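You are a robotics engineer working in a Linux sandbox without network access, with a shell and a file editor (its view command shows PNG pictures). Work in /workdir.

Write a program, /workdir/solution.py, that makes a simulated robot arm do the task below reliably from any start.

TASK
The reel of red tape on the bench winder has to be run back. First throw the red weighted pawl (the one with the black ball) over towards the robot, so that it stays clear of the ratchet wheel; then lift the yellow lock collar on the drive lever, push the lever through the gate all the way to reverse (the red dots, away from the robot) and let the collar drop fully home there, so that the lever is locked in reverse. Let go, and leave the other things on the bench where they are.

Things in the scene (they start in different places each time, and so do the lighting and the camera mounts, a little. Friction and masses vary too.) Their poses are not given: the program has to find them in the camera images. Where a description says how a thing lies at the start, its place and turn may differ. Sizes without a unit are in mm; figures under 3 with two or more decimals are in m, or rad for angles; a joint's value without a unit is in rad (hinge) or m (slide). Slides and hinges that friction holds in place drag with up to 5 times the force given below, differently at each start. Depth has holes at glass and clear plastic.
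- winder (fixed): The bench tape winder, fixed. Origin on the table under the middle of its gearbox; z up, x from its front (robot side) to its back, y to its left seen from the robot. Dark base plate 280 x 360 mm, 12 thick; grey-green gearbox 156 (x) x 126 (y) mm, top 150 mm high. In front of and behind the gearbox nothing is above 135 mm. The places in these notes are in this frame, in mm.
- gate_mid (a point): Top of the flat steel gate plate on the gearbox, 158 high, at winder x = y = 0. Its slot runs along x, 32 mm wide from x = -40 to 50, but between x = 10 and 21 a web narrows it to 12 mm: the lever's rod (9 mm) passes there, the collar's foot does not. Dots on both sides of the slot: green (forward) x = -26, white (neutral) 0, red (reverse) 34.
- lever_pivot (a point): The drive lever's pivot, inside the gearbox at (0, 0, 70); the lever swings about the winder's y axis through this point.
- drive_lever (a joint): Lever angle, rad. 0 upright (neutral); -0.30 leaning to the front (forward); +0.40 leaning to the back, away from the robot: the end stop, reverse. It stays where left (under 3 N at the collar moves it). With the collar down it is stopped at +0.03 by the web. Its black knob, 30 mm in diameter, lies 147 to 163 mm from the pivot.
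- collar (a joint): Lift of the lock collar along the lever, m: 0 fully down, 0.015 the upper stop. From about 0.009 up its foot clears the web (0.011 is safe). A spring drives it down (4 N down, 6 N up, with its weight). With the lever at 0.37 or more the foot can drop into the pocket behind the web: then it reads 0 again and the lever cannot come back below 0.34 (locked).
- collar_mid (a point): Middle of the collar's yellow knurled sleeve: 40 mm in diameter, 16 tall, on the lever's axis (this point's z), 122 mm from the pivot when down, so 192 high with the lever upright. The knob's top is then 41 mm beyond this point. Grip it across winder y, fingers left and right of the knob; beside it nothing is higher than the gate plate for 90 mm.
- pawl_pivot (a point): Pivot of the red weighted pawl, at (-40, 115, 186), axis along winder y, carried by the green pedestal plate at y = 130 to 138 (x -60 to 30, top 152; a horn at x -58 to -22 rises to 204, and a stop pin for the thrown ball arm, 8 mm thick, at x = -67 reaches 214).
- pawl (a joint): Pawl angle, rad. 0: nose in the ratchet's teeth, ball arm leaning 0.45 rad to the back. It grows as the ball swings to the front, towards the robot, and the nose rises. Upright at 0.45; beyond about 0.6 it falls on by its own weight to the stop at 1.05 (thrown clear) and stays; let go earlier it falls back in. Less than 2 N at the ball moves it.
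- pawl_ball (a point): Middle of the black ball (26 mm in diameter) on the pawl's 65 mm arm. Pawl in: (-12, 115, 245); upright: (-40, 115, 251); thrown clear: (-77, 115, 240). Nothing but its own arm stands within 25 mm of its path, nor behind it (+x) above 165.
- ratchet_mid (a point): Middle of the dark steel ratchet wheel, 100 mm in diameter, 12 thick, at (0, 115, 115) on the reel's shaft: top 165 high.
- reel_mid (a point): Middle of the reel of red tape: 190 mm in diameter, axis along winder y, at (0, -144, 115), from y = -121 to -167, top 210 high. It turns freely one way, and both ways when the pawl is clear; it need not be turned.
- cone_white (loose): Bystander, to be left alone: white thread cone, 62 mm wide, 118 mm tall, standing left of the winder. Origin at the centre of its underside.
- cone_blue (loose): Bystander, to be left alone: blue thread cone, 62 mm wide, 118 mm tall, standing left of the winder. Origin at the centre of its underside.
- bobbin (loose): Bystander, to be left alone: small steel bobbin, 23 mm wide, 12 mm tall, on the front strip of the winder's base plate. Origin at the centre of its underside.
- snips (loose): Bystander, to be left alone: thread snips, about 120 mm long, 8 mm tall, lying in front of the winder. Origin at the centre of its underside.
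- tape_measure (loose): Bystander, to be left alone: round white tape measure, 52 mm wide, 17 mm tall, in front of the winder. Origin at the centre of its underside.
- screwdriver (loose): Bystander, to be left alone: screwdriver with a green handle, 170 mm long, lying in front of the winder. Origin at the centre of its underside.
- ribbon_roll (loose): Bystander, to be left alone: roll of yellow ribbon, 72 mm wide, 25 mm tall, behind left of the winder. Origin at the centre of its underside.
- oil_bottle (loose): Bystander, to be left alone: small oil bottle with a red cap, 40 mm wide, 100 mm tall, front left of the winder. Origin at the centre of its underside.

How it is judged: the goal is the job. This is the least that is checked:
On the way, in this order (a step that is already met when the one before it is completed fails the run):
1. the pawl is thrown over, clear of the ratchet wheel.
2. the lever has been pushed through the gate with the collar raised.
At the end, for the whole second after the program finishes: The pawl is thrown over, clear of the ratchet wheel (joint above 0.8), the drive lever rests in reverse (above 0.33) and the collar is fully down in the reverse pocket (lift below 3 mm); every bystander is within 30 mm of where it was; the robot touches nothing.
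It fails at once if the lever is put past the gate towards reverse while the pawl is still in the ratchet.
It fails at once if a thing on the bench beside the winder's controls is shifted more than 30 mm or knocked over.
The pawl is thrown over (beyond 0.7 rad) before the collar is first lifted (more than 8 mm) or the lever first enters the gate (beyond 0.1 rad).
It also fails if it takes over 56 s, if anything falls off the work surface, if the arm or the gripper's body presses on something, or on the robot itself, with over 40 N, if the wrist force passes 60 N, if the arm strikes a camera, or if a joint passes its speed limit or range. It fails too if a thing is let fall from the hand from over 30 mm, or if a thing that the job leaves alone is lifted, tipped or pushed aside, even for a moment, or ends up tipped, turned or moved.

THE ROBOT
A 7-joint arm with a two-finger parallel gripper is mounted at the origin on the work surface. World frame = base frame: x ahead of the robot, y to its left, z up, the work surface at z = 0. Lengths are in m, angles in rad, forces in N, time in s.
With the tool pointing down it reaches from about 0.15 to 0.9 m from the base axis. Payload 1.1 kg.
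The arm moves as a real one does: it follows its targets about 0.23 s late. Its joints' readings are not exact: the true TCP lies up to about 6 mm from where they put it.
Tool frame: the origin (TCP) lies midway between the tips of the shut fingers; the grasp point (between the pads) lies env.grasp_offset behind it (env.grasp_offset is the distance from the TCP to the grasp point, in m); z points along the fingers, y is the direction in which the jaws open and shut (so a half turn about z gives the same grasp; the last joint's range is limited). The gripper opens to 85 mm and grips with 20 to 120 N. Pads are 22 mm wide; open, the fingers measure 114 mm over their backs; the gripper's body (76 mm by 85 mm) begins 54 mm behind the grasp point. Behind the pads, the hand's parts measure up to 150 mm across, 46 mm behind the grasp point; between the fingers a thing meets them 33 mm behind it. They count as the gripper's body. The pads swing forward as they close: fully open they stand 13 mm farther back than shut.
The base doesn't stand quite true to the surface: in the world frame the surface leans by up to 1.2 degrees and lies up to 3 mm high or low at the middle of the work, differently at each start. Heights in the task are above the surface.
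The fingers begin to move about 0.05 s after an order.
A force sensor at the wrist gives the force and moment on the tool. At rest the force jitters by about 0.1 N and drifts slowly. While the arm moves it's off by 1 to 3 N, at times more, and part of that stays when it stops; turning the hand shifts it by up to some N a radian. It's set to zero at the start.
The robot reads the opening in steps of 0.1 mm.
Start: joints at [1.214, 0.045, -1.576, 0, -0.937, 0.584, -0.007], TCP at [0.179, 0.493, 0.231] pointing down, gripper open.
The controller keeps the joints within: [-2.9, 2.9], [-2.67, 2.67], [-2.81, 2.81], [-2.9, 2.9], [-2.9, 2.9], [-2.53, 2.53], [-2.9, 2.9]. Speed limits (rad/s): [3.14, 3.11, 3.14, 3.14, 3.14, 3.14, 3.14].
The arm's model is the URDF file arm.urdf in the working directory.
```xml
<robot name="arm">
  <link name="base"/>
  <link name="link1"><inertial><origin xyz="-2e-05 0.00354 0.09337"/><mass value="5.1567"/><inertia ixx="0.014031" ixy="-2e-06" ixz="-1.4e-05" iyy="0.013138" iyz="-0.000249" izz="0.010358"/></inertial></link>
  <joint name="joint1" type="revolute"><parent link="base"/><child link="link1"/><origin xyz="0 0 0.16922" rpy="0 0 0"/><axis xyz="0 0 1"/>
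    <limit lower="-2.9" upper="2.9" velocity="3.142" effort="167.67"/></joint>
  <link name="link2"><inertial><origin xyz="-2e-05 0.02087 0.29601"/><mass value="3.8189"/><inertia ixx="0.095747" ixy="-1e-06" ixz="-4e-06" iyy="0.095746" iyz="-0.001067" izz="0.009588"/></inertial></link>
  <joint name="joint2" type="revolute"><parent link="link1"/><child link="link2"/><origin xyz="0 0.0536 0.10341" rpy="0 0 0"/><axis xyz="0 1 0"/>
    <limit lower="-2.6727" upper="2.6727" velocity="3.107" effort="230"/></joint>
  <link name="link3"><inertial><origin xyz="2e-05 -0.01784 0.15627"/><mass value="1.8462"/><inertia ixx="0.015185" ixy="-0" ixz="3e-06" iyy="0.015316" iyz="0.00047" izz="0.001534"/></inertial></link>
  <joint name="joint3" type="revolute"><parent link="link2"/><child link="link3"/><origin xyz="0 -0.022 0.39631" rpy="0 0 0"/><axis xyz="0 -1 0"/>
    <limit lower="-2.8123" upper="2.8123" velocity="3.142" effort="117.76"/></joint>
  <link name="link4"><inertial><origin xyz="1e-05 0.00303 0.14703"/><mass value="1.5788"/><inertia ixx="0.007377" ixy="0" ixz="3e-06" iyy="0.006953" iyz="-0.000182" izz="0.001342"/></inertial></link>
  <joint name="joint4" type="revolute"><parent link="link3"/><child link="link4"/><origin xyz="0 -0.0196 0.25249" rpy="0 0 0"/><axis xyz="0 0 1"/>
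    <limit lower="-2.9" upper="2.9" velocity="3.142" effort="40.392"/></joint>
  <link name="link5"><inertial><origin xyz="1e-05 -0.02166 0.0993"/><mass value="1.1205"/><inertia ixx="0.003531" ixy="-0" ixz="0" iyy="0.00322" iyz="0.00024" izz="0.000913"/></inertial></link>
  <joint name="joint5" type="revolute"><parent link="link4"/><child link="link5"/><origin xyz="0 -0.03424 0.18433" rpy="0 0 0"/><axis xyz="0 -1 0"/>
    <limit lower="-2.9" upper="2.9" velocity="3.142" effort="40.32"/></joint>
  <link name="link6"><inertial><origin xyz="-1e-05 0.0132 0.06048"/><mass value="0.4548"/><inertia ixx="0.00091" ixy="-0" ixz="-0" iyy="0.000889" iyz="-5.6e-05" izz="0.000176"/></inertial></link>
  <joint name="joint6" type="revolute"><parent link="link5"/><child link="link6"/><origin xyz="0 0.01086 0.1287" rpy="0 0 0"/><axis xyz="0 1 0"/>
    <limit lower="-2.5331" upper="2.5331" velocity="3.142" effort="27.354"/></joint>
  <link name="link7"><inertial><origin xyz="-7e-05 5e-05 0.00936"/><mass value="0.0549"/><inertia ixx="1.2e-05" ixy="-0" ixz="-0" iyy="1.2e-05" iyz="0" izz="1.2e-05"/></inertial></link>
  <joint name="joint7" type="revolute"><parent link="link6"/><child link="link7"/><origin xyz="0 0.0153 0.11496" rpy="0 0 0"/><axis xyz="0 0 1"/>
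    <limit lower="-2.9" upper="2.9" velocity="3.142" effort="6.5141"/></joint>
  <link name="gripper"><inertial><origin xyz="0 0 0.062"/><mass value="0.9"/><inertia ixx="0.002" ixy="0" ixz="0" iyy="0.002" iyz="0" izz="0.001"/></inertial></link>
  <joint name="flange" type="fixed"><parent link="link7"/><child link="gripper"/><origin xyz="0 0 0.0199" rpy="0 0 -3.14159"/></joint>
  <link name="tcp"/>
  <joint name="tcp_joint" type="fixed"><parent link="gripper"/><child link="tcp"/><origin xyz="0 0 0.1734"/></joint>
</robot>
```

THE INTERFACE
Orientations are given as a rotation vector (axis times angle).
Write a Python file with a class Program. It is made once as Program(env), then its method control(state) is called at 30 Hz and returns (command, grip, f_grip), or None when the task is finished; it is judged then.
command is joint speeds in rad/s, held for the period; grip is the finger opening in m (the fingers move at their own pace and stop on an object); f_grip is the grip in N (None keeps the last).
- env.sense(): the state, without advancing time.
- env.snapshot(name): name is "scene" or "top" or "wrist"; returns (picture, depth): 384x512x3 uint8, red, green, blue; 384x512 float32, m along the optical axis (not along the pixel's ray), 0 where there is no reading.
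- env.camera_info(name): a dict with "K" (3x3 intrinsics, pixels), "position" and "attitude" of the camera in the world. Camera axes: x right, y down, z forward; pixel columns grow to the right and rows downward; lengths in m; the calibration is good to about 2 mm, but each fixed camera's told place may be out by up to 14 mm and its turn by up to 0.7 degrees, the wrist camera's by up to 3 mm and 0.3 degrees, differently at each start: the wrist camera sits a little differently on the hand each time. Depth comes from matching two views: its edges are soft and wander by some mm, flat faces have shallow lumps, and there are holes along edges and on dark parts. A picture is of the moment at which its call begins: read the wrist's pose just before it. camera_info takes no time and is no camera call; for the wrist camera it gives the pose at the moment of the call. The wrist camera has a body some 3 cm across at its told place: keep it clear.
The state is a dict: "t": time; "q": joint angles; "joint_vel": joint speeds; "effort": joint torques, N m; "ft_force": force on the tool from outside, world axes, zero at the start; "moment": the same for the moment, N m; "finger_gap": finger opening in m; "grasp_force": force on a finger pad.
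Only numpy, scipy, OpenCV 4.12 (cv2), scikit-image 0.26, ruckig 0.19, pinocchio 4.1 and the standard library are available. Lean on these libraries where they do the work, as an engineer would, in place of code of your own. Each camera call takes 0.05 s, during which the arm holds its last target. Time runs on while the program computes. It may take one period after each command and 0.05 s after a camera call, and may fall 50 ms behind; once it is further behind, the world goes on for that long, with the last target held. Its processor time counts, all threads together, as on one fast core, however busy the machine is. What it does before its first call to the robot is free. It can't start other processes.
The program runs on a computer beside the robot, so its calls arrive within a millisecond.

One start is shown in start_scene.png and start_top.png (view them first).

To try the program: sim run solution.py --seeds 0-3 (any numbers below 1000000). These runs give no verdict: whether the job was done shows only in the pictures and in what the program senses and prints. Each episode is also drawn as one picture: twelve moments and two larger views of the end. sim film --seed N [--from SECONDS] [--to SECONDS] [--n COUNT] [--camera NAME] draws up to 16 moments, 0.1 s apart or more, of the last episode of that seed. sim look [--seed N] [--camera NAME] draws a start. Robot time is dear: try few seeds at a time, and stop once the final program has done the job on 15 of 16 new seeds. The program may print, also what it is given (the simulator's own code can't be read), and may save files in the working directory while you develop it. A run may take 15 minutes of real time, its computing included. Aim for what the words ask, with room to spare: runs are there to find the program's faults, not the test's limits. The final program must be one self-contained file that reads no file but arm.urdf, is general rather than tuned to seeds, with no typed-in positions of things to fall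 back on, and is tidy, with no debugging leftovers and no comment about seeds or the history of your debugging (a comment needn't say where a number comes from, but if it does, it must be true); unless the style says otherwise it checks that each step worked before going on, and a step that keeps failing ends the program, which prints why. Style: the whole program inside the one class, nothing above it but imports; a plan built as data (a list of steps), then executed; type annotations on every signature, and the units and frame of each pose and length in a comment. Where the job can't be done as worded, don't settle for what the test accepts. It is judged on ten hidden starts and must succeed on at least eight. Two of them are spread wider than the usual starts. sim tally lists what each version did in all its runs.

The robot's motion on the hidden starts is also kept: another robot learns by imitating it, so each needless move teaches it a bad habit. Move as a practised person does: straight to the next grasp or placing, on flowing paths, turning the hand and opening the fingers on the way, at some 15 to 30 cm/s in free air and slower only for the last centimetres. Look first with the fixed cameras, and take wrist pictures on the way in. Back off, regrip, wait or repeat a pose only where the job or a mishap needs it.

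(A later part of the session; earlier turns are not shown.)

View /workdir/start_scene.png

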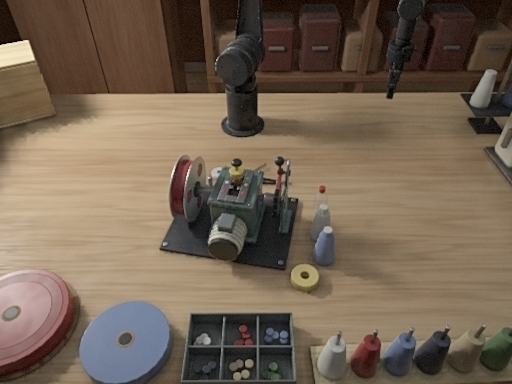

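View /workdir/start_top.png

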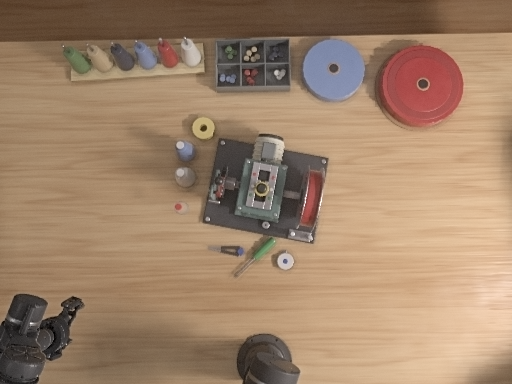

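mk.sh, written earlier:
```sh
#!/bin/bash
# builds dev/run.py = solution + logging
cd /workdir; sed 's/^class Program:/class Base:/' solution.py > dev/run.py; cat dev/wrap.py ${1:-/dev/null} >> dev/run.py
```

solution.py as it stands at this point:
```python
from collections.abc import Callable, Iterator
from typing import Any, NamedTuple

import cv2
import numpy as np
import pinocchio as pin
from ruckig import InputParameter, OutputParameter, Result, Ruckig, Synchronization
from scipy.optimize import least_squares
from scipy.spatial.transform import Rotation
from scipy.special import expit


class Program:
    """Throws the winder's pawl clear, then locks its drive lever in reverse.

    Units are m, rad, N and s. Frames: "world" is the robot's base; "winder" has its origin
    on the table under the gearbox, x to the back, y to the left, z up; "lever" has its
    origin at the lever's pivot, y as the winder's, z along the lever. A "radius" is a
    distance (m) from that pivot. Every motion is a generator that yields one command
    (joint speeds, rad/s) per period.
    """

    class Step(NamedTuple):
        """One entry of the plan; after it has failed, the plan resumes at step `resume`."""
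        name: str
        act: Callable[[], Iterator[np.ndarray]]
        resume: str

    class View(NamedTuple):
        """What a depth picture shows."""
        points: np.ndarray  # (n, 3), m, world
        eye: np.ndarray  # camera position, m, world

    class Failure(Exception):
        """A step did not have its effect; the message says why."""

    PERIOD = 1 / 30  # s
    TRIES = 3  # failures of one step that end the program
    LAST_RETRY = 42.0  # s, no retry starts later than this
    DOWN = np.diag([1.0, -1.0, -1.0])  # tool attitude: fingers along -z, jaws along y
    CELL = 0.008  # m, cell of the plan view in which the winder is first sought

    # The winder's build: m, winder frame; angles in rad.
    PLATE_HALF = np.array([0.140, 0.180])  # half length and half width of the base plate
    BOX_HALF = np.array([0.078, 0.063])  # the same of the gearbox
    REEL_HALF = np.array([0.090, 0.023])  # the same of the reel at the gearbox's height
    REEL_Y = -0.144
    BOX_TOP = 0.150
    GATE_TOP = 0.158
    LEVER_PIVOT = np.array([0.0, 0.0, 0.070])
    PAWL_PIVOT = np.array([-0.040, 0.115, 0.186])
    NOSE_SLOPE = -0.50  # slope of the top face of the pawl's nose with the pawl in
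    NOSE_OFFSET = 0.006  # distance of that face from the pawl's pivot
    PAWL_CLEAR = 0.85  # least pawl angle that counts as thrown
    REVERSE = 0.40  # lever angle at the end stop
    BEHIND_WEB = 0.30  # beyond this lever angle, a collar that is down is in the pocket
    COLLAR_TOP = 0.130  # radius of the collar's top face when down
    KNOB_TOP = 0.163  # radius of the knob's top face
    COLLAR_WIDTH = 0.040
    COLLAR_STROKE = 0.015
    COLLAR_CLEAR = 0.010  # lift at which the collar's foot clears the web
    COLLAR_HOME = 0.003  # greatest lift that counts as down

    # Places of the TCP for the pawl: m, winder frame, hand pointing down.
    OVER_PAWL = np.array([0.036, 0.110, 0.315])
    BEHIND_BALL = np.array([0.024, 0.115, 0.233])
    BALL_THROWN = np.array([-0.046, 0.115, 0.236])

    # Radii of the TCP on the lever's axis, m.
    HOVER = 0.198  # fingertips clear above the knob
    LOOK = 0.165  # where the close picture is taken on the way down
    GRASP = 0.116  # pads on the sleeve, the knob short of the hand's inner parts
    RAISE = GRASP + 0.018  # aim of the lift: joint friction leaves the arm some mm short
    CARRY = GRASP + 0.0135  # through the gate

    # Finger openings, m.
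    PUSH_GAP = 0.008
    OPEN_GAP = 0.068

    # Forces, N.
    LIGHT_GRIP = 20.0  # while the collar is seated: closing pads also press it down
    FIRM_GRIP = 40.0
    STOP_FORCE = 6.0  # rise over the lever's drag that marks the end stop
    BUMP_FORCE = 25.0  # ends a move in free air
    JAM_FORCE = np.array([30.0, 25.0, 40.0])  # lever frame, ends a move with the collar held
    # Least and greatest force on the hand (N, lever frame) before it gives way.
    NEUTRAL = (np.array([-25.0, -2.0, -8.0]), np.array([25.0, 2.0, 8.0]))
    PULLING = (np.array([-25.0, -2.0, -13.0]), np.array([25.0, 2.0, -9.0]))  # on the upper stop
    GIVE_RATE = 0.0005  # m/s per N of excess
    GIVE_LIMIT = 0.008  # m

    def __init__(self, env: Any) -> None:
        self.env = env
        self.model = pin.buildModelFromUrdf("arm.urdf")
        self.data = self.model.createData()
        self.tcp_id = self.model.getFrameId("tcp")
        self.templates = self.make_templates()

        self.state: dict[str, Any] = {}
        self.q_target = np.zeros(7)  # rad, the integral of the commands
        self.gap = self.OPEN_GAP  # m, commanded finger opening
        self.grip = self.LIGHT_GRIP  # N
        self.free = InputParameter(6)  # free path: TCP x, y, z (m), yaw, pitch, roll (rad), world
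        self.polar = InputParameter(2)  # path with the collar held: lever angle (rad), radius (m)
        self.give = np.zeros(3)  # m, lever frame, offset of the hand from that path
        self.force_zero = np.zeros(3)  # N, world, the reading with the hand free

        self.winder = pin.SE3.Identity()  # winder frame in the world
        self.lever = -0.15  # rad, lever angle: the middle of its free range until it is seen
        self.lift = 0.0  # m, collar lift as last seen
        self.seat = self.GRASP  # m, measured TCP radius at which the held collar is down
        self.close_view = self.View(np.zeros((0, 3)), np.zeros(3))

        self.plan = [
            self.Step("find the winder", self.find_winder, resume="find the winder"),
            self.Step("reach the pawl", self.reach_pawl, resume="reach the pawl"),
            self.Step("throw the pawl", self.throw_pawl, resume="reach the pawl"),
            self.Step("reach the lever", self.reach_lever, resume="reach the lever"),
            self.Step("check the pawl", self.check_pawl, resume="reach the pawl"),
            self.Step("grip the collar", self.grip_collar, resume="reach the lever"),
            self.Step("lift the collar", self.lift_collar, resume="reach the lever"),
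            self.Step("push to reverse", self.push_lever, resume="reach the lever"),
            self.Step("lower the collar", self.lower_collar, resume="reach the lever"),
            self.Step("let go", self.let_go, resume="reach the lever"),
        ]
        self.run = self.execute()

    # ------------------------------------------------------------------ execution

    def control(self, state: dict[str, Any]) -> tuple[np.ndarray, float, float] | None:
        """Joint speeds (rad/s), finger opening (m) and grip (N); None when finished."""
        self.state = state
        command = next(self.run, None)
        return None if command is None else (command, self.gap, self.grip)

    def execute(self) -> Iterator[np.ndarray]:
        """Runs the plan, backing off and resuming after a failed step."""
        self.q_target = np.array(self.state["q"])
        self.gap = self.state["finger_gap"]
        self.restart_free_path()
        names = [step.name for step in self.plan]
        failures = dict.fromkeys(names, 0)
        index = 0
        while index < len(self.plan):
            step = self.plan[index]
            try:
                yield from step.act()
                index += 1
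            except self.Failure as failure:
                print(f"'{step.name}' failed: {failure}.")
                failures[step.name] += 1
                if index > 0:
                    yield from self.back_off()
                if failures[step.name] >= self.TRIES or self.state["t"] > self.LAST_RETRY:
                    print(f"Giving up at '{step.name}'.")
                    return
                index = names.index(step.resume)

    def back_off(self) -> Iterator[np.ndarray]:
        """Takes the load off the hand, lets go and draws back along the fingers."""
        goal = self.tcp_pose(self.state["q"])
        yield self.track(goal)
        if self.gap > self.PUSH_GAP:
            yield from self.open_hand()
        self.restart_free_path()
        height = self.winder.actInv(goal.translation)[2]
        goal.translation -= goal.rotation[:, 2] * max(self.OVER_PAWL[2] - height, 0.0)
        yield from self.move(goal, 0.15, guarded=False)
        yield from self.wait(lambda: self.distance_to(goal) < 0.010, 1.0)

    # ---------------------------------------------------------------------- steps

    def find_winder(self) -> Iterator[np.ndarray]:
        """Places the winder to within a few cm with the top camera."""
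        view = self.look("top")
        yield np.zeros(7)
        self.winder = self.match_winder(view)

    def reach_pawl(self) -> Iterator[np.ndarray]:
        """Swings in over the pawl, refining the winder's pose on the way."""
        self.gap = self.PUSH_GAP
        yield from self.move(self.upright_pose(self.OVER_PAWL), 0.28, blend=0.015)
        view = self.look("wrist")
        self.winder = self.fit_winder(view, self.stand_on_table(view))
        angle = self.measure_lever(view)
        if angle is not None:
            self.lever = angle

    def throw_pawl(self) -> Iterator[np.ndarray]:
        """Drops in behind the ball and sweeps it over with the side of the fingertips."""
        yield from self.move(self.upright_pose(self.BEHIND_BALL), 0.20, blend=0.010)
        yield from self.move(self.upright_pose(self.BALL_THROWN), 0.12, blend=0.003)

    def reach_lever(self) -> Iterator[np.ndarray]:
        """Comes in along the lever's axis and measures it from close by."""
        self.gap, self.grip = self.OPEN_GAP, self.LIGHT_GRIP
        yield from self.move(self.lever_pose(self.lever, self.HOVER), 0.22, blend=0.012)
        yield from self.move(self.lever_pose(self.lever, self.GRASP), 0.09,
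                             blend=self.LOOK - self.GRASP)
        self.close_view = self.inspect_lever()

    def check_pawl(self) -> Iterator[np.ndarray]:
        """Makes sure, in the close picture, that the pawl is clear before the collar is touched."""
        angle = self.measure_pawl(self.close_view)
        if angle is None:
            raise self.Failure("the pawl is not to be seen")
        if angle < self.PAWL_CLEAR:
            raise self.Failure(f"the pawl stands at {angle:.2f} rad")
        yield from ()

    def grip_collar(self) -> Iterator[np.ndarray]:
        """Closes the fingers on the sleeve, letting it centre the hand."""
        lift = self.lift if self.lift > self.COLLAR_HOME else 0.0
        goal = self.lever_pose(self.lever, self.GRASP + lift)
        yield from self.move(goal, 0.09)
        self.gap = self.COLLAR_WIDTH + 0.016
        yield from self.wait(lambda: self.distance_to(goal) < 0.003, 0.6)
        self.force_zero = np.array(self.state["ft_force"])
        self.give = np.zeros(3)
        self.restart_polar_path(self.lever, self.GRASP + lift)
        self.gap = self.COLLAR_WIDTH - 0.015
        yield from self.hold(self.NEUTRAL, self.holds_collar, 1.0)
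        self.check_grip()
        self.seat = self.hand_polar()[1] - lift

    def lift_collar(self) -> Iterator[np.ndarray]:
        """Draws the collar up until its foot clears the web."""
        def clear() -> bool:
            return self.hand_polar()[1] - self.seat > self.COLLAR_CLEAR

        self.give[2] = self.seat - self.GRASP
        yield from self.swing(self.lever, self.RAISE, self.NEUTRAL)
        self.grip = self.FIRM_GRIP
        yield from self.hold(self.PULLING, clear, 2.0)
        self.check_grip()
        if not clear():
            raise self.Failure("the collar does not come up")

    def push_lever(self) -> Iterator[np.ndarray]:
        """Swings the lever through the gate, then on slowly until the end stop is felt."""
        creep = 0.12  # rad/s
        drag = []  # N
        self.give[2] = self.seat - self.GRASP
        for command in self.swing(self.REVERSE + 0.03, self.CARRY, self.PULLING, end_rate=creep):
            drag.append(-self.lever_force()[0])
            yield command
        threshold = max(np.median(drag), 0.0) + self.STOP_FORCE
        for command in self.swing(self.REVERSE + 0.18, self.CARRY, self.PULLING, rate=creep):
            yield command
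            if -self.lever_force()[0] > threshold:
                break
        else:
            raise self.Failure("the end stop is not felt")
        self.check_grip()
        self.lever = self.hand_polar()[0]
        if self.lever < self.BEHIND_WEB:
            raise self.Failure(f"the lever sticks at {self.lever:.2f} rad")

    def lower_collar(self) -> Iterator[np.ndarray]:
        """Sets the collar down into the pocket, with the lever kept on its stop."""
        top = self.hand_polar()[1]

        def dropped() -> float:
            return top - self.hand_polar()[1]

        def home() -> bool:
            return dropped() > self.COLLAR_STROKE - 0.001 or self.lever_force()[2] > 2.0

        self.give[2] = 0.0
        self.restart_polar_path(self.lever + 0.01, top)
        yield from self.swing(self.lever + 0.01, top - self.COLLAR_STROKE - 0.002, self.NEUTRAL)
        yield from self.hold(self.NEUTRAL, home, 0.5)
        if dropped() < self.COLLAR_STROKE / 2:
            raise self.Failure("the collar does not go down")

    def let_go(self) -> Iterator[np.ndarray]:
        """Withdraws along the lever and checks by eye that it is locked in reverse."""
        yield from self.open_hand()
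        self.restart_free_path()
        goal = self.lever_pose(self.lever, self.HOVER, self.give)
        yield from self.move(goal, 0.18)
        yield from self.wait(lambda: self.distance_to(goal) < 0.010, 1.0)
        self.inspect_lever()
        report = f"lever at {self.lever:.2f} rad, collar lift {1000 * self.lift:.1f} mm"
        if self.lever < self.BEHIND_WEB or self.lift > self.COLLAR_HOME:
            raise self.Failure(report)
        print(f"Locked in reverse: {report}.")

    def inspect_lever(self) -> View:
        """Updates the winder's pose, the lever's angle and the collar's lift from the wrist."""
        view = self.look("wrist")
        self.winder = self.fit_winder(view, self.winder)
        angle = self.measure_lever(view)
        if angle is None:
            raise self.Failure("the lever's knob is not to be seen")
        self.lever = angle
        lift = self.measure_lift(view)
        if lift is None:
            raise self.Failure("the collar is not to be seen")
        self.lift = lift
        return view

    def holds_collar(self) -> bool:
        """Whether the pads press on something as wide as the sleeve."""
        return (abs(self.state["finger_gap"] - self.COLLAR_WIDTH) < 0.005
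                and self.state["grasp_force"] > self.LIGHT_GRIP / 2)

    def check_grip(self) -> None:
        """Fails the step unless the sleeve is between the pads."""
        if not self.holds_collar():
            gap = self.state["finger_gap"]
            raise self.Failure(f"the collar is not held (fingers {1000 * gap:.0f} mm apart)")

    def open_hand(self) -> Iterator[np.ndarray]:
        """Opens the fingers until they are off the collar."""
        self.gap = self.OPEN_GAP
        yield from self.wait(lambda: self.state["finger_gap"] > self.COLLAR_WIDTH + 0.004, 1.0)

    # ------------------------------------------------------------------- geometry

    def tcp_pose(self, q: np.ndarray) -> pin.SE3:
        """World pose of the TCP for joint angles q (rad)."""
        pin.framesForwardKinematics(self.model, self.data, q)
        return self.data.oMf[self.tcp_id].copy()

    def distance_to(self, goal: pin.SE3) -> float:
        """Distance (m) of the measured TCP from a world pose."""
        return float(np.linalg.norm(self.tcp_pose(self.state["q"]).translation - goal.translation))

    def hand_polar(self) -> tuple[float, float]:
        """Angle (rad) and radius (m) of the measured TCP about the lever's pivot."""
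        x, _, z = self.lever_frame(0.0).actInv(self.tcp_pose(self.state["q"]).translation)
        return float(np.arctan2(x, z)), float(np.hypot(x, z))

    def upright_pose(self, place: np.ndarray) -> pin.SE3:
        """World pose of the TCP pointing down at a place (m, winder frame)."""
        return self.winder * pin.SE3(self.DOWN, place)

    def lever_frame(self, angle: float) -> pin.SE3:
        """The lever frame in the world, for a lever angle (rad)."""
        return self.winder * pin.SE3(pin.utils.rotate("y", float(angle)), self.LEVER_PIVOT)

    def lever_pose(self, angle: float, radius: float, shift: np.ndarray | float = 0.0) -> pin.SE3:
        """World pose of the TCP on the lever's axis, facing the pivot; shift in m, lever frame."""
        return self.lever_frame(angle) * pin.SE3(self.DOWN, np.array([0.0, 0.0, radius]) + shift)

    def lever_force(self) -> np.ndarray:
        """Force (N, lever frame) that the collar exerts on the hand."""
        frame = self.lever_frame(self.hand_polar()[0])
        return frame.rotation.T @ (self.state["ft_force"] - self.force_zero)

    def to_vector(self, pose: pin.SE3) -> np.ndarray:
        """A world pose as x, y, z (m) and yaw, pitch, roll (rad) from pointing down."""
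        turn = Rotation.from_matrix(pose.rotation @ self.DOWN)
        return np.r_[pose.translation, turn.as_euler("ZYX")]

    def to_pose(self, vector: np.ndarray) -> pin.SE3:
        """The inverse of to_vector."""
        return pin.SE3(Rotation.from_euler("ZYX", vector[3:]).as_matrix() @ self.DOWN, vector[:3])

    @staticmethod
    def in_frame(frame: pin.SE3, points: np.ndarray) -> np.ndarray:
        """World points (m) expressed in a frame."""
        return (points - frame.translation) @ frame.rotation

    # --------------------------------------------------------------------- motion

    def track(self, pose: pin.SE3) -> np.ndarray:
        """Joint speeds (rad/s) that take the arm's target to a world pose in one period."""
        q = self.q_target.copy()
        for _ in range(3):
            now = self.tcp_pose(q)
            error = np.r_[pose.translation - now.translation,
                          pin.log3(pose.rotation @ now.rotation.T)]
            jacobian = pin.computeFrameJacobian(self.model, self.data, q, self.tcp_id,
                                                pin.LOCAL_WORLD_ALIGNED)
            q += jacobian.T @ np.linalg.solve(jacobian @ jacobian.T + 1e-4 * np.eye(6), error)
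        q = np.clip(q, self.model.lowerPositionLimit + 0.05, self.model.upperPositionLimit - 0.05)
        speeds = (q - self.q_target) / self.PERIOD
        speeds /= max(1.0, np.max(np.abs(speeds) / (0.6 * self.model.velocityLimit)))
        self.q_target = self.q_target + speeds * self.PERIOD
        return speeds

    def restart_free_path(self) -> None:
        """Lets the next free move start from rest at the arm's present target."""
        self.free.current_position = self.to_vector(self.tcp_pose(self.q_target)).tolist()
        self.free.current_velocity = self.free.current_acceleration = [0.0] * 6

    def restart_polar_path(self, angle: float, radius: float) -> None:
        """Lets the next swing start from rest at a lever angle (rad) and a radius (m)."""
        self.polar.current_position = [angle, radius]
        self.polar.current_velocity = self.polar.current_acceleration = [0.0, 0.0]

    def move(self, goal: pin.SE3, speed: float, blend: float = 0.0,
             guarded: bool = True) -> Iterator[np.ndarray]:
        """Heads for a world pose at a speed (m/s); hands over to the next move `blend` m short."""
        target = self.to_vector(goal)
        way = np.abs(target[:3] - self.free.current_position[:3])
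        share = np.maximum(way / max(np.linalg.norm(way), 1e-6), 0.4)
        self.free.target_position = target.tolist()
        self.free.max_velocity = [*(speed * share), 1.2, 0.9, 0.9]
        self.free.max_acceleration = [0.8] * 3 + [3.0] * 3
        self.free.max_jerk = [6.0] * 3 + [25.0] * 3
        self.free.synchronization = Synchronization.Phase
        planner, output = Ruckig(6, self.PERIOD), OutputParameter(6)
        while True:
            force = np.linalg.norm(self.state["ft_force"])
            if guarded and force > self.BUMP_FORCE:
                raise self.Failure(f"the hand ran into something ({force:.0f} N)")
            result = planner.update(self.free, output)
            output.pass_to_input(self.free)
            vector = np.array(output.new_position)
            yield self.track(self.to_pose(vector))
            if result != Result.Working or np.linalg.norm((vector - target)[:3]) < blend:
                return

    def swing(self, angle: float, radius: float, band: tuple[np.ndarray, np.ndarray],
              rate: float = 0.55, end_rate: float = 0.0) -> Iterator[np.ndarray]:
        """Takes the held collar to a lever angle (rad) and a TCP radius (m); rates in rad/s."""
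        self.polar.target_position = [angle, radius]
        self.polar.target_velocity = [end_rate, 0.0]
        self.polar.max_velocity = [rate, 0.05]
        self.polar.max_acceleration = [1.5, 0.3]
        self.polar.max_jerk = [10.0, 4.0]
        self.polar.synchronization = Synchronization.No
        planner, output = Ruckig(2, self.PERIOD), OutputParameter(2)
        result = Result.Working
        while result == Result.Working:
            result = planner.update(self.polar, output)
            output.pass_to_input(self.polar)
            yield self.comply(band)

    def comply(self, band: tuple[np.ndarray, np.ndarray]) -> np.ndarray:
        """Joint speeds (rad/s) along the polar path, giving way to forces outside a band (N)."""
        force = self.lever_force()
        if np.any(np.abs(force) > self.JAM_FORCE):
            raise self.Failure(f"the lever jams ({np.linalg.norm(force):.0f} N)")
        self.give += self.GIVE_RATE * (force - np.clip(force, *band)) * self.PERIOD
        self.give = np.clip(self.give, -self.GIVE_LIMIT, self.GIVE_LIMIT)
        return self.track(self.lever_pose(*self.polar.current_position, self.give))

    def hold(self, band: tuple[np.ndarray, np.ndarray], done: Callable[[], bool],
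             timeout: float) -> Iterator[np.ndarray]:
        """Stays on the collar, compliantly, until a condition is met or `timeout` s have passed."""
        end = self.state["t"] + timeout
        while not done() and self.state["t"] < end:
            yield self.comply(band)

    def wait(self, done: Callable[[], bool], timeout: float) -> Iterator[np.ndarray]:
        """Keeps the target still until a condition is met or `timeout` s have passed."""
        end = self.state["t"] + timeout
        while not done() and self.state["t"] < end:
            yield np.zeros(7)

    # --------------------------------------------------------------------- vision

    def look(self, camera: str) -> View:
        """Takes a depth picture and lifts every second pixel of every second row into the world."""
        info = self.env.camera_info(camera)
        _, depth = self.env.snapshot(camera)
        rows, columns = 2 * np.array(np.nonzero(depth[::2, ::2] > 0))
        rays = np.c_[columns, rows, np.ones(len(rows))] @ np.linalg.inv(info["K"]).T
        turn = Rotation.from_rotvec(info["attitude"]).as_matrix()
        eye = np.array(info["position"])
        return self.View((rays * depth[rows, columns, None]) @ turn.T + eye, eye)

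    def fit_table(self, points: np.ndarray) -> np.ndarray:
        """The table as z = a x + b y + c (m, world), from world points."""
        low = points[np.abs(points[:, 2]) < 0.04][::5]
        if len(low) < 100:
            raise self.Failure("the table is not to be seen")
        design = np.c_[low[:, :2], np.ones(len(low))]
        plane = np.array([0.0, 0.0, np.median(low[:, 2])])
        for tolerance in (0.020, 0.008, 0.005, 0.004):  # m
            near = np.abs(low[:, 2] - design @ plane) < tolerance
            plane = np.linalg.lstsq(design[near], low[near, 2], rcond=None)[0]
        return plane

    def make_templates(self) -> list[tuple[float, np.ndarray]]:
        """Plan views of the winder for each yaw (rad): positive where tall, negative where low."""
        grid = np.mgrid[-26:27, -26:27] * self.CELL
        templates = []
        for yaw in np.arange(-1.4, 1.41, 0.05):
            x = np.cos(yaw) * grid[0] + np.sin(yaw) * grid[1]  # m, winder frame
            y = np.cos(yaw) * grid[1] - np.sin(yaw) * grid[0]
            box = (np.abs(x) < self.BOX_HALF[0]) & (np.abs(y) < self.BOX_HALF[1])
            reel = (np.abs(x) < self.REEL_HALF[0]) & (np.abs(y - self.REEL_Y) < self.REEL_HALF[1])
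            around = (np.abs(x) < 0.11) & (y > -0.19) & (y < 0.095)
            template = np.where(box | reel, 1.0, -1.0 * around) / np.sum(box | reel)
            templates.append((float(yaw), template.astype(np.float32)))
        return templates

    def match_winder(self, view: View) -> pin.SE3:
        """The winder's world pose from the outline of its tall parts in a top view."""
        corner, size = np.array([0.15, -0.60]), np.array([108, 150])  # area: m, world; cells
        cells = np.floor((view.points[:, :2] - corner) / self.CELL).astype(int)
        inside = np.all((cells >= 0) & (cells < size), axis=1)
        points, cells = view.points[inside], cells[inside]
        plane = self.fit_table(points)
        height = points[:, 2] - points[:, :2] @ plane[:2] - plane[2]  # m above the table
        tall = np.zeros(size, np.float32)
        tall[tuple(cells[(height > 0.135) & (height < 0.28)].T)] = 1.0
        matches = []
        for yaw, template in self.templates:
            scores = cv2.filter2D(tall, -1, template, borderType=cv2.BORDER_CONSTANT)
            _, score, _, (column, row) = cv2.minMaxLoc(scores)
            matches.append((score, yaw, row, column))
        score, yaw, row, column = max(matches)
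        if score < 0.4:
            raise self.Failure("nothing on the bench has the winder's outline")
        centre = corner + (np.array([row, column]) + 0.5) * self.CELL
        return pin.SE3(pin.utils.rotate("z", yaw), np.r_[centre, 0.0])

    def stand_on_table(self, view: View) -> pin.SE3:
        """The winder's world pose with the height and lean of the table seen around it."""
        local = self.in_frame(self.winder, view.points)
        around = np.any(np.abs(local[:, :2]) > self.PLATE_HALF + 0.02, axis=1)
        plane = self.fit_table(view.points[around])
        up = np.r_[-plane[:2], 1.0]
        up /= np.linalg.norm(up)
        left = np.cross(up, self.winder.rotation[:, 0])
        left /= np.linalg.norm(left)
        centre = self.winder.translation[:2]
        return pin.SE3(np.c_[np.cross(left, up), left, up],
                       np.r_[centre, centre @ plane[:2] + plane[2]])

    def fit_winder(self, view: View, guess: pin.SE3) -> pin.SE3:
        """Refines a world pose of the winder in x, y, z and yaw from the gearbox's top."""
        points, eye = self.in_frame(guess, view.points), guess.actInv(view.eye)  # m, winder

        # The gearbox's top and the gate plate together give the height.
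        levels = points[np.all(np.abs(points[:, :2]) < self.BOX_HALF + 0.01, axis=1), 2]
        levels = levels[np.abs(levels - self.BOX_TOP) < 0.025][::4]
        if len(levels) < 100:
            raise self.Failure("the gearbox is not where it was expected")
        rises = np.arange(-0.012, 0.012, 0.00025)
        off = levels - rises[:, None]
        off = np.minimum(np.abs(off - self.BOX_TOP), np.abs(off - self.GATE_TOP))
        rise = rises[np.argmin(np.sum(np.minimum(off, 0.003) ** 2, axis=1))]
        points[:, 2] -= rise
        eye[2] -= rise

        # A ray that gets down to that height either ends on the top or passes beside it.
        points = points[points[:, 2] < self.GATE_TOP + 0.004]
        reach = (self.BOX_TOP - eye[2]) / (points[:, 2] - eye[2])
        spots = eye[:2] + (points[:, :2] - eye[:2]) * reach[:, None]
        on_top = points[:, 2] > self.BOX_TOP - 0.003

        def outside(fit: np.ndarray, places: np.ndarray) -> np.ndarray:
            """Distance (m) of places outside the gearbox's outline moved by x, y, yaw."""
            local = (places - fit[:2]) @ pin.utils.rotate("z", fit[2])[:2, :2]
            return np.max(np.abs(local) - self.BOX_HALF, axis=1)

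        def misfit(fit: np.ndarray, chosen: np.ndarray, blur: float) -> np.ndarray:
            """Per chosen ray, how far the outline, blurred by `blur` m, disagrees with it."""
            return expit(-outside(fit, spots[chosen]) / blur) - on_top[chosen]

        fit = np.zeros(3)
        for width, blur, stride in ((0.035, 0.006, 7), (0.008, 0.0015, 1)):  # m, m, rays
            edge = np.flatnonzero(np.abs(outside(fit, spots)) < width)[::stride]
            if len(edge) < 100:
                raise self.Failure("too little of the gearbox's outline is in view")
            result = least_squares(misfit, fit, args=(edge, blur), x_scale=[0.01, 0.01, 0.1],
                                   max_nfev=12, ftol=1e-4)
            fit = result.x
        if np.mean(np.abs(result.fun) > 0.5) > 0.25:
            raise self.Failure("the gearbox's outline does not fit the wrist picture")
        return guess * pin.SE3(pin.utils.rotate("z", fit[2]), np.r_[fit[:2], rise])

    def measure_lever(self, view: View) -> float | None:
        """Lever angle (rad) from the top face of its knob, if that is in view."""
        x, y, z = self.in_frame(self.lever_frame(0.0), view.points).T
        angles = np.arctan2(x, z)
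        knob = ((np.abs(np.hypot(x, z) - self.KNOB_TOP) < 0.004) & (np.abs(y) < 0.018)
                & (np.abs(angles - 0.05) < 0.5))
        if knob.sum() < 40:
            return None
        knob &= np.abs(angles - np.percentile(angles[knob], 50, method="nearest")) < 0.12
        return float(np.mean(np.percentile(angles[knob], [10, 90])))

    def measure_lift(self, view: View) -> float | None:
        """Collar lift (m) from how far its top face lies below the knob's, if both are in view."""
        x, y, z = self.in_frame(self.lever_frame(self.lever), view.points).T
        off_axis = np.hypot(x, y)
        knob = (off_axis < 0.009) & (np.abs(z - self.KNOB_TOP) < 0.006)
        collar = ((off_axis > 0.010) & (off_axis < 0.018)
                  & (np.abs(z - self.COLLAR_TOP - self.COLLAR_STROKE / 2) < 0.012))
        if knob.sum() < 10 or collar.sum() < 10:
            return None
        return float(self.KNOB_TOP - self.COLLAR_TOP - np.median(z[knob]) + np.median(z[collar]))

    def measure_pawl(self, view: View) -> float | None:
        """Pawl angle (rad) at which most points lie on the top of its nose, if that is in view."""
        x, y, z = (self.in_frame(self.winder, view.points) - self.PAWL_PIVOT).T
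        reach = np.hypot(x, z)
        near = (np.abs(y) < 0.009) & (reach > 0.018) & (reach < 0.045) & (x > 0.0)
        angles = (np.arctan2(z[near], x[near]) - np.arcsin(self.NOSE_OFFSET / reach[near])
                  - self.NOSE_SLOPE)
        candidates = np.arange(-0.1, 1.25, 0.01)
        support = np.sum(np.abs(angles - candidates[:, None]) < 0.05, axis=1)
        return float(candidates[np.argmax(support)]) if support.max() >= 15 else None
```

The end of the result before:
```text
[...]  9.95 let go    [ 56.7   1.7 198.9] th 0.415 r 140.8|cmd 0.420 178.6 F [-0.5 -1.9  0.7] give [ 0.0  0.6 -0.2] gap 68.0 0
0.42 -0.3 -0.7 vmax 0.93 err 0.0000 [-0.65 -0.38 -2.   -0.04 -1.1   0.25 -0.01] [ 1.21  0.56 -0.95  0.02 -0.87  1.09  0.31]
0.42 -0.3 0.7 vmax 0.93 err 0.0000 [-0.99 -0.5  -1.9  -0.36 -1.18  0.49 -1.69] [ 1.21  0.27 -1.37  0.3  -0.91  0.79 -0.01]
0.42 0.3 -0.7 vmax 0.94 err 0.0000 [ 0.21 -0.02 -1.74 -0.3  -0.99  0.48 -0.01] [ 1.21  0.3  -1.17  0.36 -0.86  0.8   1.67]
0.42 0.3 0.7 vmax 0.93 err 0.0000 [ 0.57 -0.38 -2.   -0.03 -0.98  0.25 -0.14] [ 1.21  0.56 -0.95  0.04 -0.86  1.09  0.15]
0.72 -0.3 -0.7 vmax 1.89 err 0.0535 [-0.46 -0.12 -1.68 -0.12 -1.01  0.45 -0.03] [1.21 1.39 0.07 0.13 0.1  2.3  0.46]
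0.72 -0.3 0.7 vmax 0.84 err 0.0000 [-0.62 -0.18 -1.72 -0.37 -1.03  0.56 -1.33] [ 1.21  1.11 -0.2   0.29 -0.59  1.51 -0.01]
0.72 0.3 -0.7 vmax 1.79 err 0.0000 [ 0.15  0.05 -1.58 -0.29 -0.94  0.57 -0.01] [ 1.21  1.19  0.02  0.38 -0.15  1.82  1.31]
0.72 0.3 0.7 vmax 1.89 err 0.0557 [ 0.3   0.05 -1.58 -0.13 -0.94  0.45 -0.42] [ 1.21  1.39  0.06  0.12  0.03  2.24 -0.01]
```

```bash
cd /workdir; python - <<'E'
s=open('solution.py').read()
def rep(a,b):
    global s
    assert s.count(a)==1,a
    s=s.replace(a,b)
rep("NOSE_SLOPE = -0.50","NOSE_SLOPE = -0.55")
rep("""        goal = self.lever_pose(self.lever, self.HOVER, self.give)
""","""        goal = self.lever_pose(self.lever, self.HOVER, self.give)
        goal.rotation = self.lever_pose(self.lever / 2, self.HOVER).rotation  # spares the reach
""")
rep("np.arange(-0.1, 1.25, 0.01)","np.arange(-0.1, 1.3, 0.01)")
open('solution.py','w').write(s)
E
cat > dev/fault.py <<'E'

_P=Program
class Program(_P):
    n1=0;n2=0
    def throw_pawl(s):
        s.n1+=1
        s.BALL_THROWN=np.array([-0.005,0.115,0.236]) if s.n1==1 else Base.BALL_THROWN
        yield from super().throw_pawl()
    def push_lever(s):
        s.n2+=1
        for c in super().push_lever():
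            yield c
            if s.n2==1 and s.hand_polar()[0]>0.12: raise s.Failure('injected')
    def measure_lift(s,v):
        r=super().measure_lift(v); print('   lift',r); return r
E
dev/mk.sh dev/fault.py; rm dev/L_*; sim run dev/run.py --seeds 8-9
```

```text
seed 8: ran (18.92 s)
  peaks (forces smoothed over 0.04 s; joint_speed as a share of its limit): {'wrist_N': 22.38, 'joint_speed': 0.27}
  printed:
    t 2.05 fit [ 0.557  0.086 -0.003] yaw 0.24 d [-2.  11.1 -3.2] [-0.002  0.006 -0.015]
       lever -0.039 pawl 0.019999999999999934
    t 4.37 fit [ 0.559  0.086 -0.003] yaw 0.23 d [ 1.9 -1.2 -0.2] [ 0.    -0.    -0.009]
       lever -0.038 pawl -0.01000000000000005
       lift 0.000254632733455773
    'check the pawl' failed: the pawl stands at -0.01 rad.
    t 5.85 fit [ 0.558  0.086 -0.003] yaw 0.23 d [-0.8  1.2 -0. ] [-0.     0.    -0.001]
       lever -0.037 pawl -0.01000000000000005
    t 8.50 fit [ 0.559  0.085 -0.003] yaw 0.22 d [ 0.4 -1.3  0. ] [-0.     0.    -0.003]
       lever -0.038 pawl 1.0399999999999994
       lift 0.00024390877626842555
    'push to reverse' failed: injected.
    t 13.32 fit [ 0.559  0.085 -0.003] yaw 0.23 d [0.1 0.  0. ] [-0.    -0.     0.003]
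       lever 0.17 pawl 1.0199999999999994
       lift 0.010563086920887421
    t 17.57 fit [ 0.56   0.087 -0.005] yaw 0.22 d [ 1.7  1.2 -1.2] [-0.    -0.    -0.009]
       lever 0.401 pawl None
       lift 0.0003486755067432512
    Locked in reverse: lever at 0.40 rad, collar lift 0.3 mm.
    log 0.560_0.087
seed 9: ran (19.32 s)
  peaks (forces smoothed over 0.04 s; joint_speed as a share of its limit): {'wrist_N': 17.04, 'joint_speed': 0.27}
  printed:
    t 2.18 fit [ 0.535  0.028 -0.002] yaw -0.05 d [-10.6  -7.8  -2.1] [-0.007  0.009 -0.049]
       lever -0.049 pawl -5.551115123125783e-17
    t 4.53 fit [ 0.536  0.025 -0.002] yaw -0.06 d [ 0.7 -2.8  0. ] [-0.   -0.   -0.01]
       lever -0.049 pawl -0.01000000000000005
       lift 0.0004887460323642345
    'check the pawl' failed: the pawl stands at -0.01 rad.
    t 6.02 fit [ 0.535  0.026 -0.002] yaw -0.06 d [-0.5  0.7 -0.1] [-0.001 -0.     0.004]
       lever -0.04 pawl -0.01000000000000005
    t 8.70 fit [ 0.536  0.025 -0.002] yaw -0.06 d [ 0.4 -0.9  0.3] [-0.     0.     0.001]
       lever -0.044 pawl 1.0099999999999993
       lift 0.00039433577044378776
    'push to reverse' failed: injected.
    t 13.62 fit [ 0.536  0.025 -0.002] yaw -0.06 d [-0.1 -0.1 -0.2] [-0.     0.    -0.007]
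       lever 0.167 pawl 1.0299999999999994
       lift 0.010497394700227008
    t 17.97 fit [ 0.538  0.026 -0.004] yaw -0.06 d [ 2.3  1.2 -2. ] [-0.     0.     0.002]
       lever 0.4 pawl None
       lift 0.0005588367883206102
    Locked in reverse: lever at 0.40 rad, collar lift 0.6 mm.
    log 0.538_0.026
seed 8 drawn, picture: /workdir/pics/film_19_8.png
seed 9 drawn, picture: /workdir/pics/film_19_9.png
2 run
```

```bash
cd /workdir; python - <<'E'
s=open('solution.py').read()
def rep(a,b):
    global s
    assert s.count(a)==1,a
    s=s.replace(a,b)
rep("COLLAR_CLEAR = 0.010  # lift at which the collar's foot clears the web","COLLAR_CLEAR = 0.011  # lift at which the collar's foot safely clears the web")
rep("""        angle = self.measure_pawl(self.close_view)
        if angle is None:
            raise self.Failure("the pawl is not to be seen")
        if angle < self.PAWL_CLEAR:
            raise self.Failure(f"the pawl stands at {angle:.2f} rad")
""","""        if self.pawl is None or self.pawl < self.PAWL_CLEAR:
            self.pawl = self.measure_pawl(self.close_view)
        if self.pawl is None:
            raise self.Failure("the pawl is not to be seen")
        if self.pawl < self.PAWL_CLEAR:
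            raise self.Failure(f"the pawl stands at {self.pawl:.2f} rad")
""")
rep("""        self.lift = 0.0  # m, collar""","""        self.pawl: float | None = None  # rad, pawl angle as last seen
        self.lift = 0.0  # m, collar""")
rep("""print(f"Locked in reverse: {report}.")""","""print(f"Pawl clear at {self.pawl:.2f} rad. Locked in reverse: {report}.")""")
open('solution.py','w').write(s)
E
awk 'length>100' solution.py; sim run solution.py --seeds 100-107
```

```text
seed 100: ran (12.47 s)
  peaks (forces smoothed over 0.04 s; joint_speed as a share of its limit): {'wrist_N': 23.72, 'joint_speed': 0.25}
  printed:
    Pawl clear at 1.02 rad. Locked in reverse: lever at 0.40 rad, collar lift 0.3 mm.
seed 101: ran (11.7 s)
  peaks (forces smoothed over 0.04 s; joint_speed as a share of its limit): {'wrist_N': 14.99, 'joint_speed': 0.22}
  printed:
    Pawl clear at 1.00 rad. Locked in reverse: lever at 0.40 rad, collar lift 0.2 mm.
seed 102: ran (11.77 s)
  peaks (forces smoothed over 0.04 s; joint_speed as a share of its limit): {'wrist_N': 25.01, 'joint_speed': 0.24}
  printed:
    Pawl clear at 1.02 rad. Locked in reverse: lever at 0.40 rad, collar lift 0.4 mm.
seed 103: ran (11.87 s)
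  peaks (forces smoothed over 0.04 s; joint_speed as a share of its limit): {'wrist_N': 25.09, 'joint_speed': 0.23}
  printed:
    Pawl clear at 1.04 rad. Locked in reverse: lever at 0.40 rad, collar lift 0.4 mm.
seed 104: ran (11.97 s)
  peaks (forces smoothed over 0.04 s; joint_speed as a share of its limit): {'wrist_N': 23.43, 'joint_speed': 0.22}
  printed:
    Pawl clear at 1.02 rad. Locked in reverse: lever at 0.40 rad, collar lift 0.5 mm.
seed 105: ran (11.3 s)
  peaks (forces smoothed over 0.04 s; joint_speed as a share of its limit): {'wrist_N': 23.46, 'joint_speed': 0.23}
  printed:
    Pawl clear at 1.03 rad. Locked in reverse: lever at 0.40 rad, collar lift 0.5 mm.
seed 106: ran (11.97 s)
  peaks (forces smoothed over 0.04 s; joint_speed as a share of its limit): {'wrist_N': 25.09, 'joint_speed': 0.24}
  printed:
    Pawl clear at 1.03 rad. Locked in reverse: lever at 0.40 rad, collar lift 0.3 mm.
seed 107: ran (12.0 s)
  peaks (forces smoothed over 0.04 s; joint_speed as a share of its limit): {'wrist_N': 22.98, 'joint_speed': 0.24}
  printed:
    Pawl clear at 1.03 rad. Locked in reverse: lever at 0.40 rad, collar lift 0.4 mm.
seed 100 drawn, picture: /workdir/pics/film_27_100.png
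seed 101 drawn, picture: /workdir/pics/film_27_101.png
seed 102 drawn, picture: /workdir/pics/film_27_102.png
seed 103 drawn, picture: /workdir/pics/film_27_103.png
seed 104 drawn, picture: /workdir/pics/film_27_104.png
seed 105 drawn, picture: /workdir/pics/film_27_105.png
seed 106 drawn, picture: /workdir/pics/film_27_106.png
seed 107 drawn, picture: /workdir/pics/film_27_107.png
8 run
```

```bash
cd /workdir; sim film --seed 103 --from 2.4 --to 11 --n 16 --camera wrist
```

View /workdir/pics/film_27_106.png

```text
picture: /workdir/pics/part_0_103.png
```

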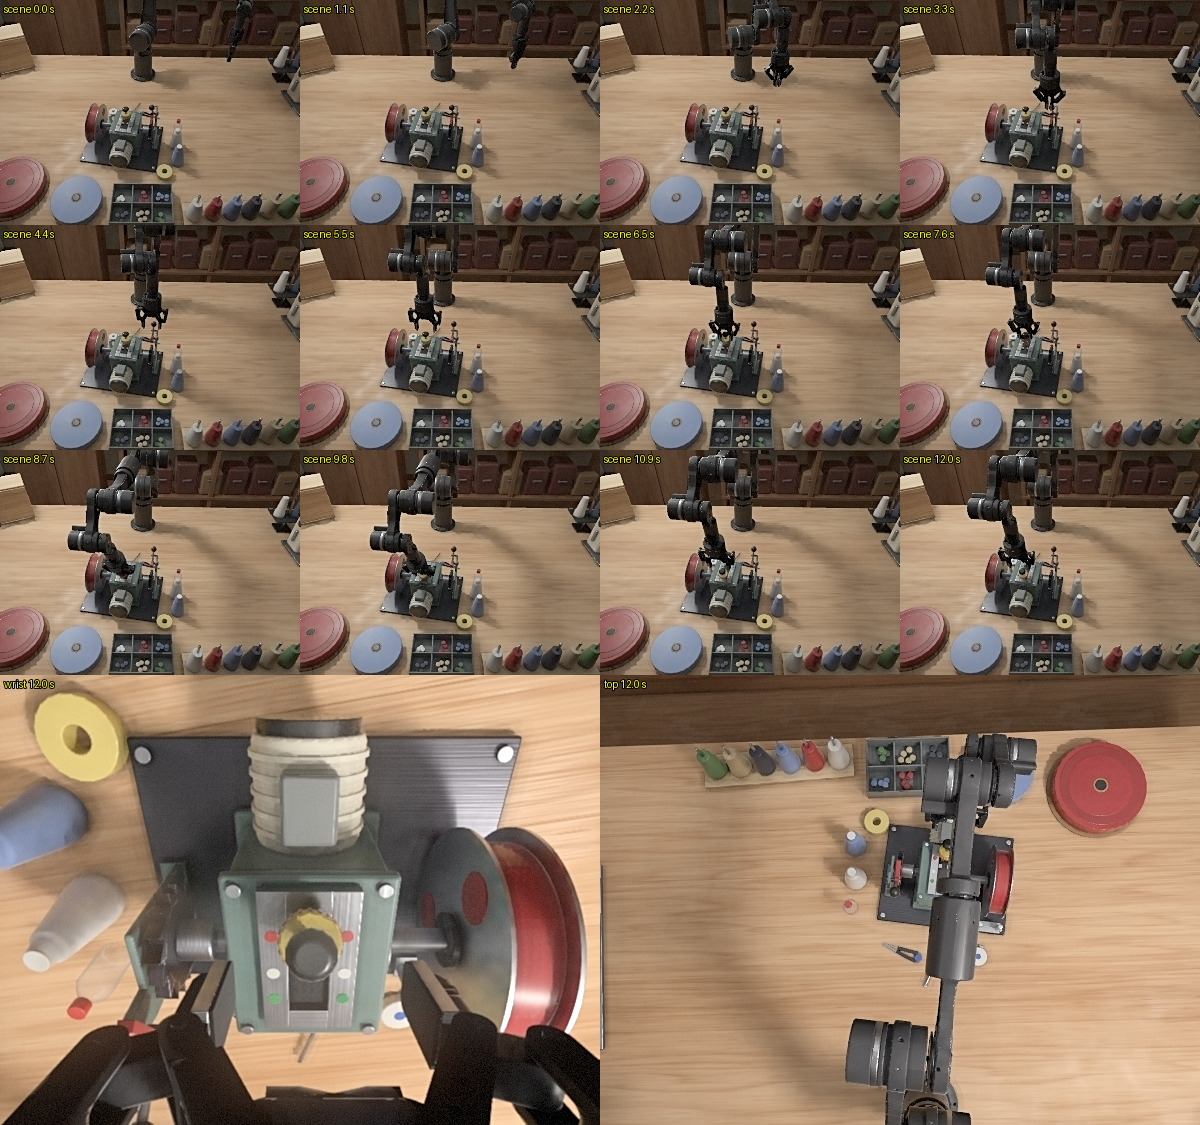

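View /workdir/pics/part_0_103.png

```bash
cd /workdir; sim run solution.py --seeds 108-115 | grep -v printed:; sim tally
```

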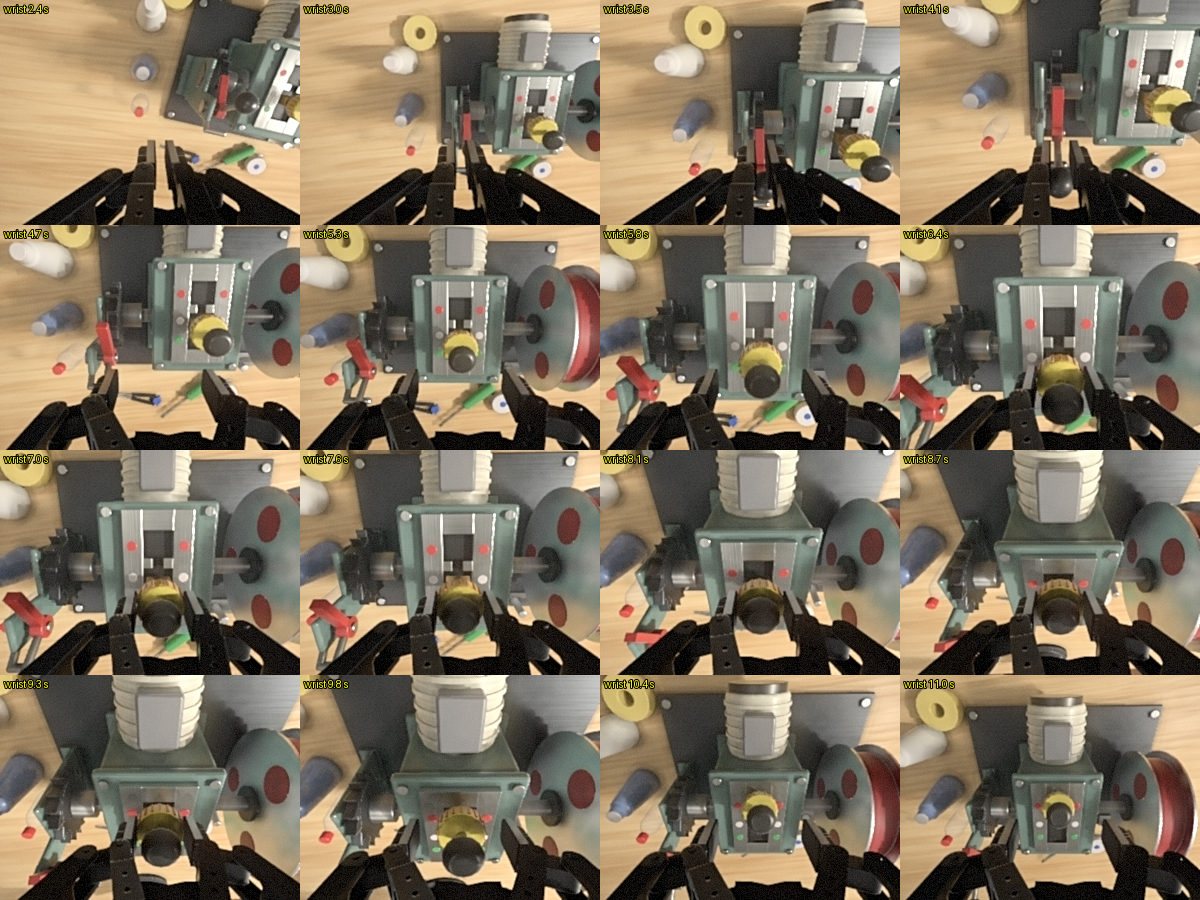

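```text
seed 108: ran (12.17 s)
  peaks (forces smoothed over 0.04 s; joint_speed as a share of its limit): {'wrist_N': 23.99, 'joint_speed': 0.21}
    Pawl clear at 1.02 rad. Locked in reverse: lever at 0.40 rad, collar lift 0.5 mm.
seed 109: ran (11.33 s)
  peaks (forces smoothed over 0.04 s; joint_speed as a share of its limit): {'wrist_N': 17.7, 'joint_speed': 0.2}
    Pawl clear at 1.02 rad. Locked in reverse: lever at 0.40 rad, collar lift 0.2 mm.
seed 110: ran (11.67 s)
  peaks (forces smoothed over 0.04 s; joint_speed as a share of its limit): {'wrist_N': 15.46, 'joint_speed': 0.19}
    Pawl clear at 1.03 rad. Locked in reverse: lever at 0.40 rad, collar lift 0.3 mm.
seed 111: ran (11.9 s)
  peaks (forces smoothed over 0.04 s; joint_speed as a share of its limit): {'wrist_N': 23.8, 'joint_speed': 0.21}
    Pawl clear at 1.01 rad. Locked in reverse: lever at 0.40 rad, collar lift 0.4 mm.
seed 112: ran (11.73 s)
  peaks (forces smoothed over 0.04 s; joint_speed as a share of its limit): {'wrist_N': 14.78, 'joint_speed': 0.2}
    Pawl clear at 1.02 rad. Locked in reverse: lever at 0.40 rad, collar lift 0.1 mm.
seed 113: ran (11.97 s)
  peaks (forces smoothed over 0.04 s; joint_speed as a share of its limit): {'wrist_N': 23.72, 'joint_speed': 0.21}
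    Pawl clear at 1.02 rad. Locked in reverse: lever at 0.40 rad, collar lift 0.5 mm.
seed 114: ran (11.8 s)
  peaks (forces smoothed over 0.04 s; joint_speed as a share of its limit): {'wrist_N': 23.58, 'joint_speed': 0.22}
    Pawl clear at 1.01 rad. Locked in reverse: lever at 0.40 rad, collar lift 0.2 mm.
seed 115: ran (12.2 s)
  peaks (forces smoothed over 0.04 s; joint_speed as a share of its limit): {'wrist_N': 22.86, 'joint_speed': 0.22}
    Pawl clear at 1.02 rad. Locked in reverse: lever at 0.40 rad, collar lift 0.2 mm.
seed 108 drawn, picture: /workdir/pics/film_35_108.png
seed 109 drawn, picture: /workdir/pics/film_35_109.png
seed 110 drawn, picture: /workdir/pics/film_35_110.png
seed 111 drawn, picture: /workdir/pics/film_35_111.png
seed 112 drawn, picture: /workdir/pics/film_35_112.png
seed 113 drawn, picture: /workdir/pics/film_35_113.png
seed 114 drawn, picture: /workdir/pics/film_35_114.png
seed 115 drawn, picture: /workdir/pics/film_35_115.png
8 run
version 1, dev/probe.py: 4 runs, on seeds 0-3; peak wrist force 0 N, highest fall 0 mm, largest shift of a thing to be left alone 0 mm
version 2, dev/core.py: 3 runs, on seeds 0-2; peak wrist force 1 N, highest fall 0 mm, largest shift of a thing to be left alone 0 mm
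version 3, dev/run.py: 2 runs, on seeds 0-1; peak wrist force 25 N, highest fall 0 mm, largest shift of a thing to be left alone 0 mm
version 4, dev/run.py: 4 runs, on seeds 0-3; peak wrist force 23 N, highest fall 0 mm, largest shift of a thing to be left alone 0 mm
version 5, dev/run.py: 4 runs, on seeds 4-7; peak wrist force 25 N, highest fall 0 mm, largest shift of a thing to be left alone 0 mm
version 6, dev/run.py: 2 runs, on seeds 8-9; peak wrist force 22 N, highest fall 0 mm, largest shift of a thing to be left alone 0 mm
version 7, solution.py as it stands: 16 runs, on seeds 100-115; peak wrist force 25 N, highest fall 0 mm, largest shift of a thing to be left alone 0 mm
```

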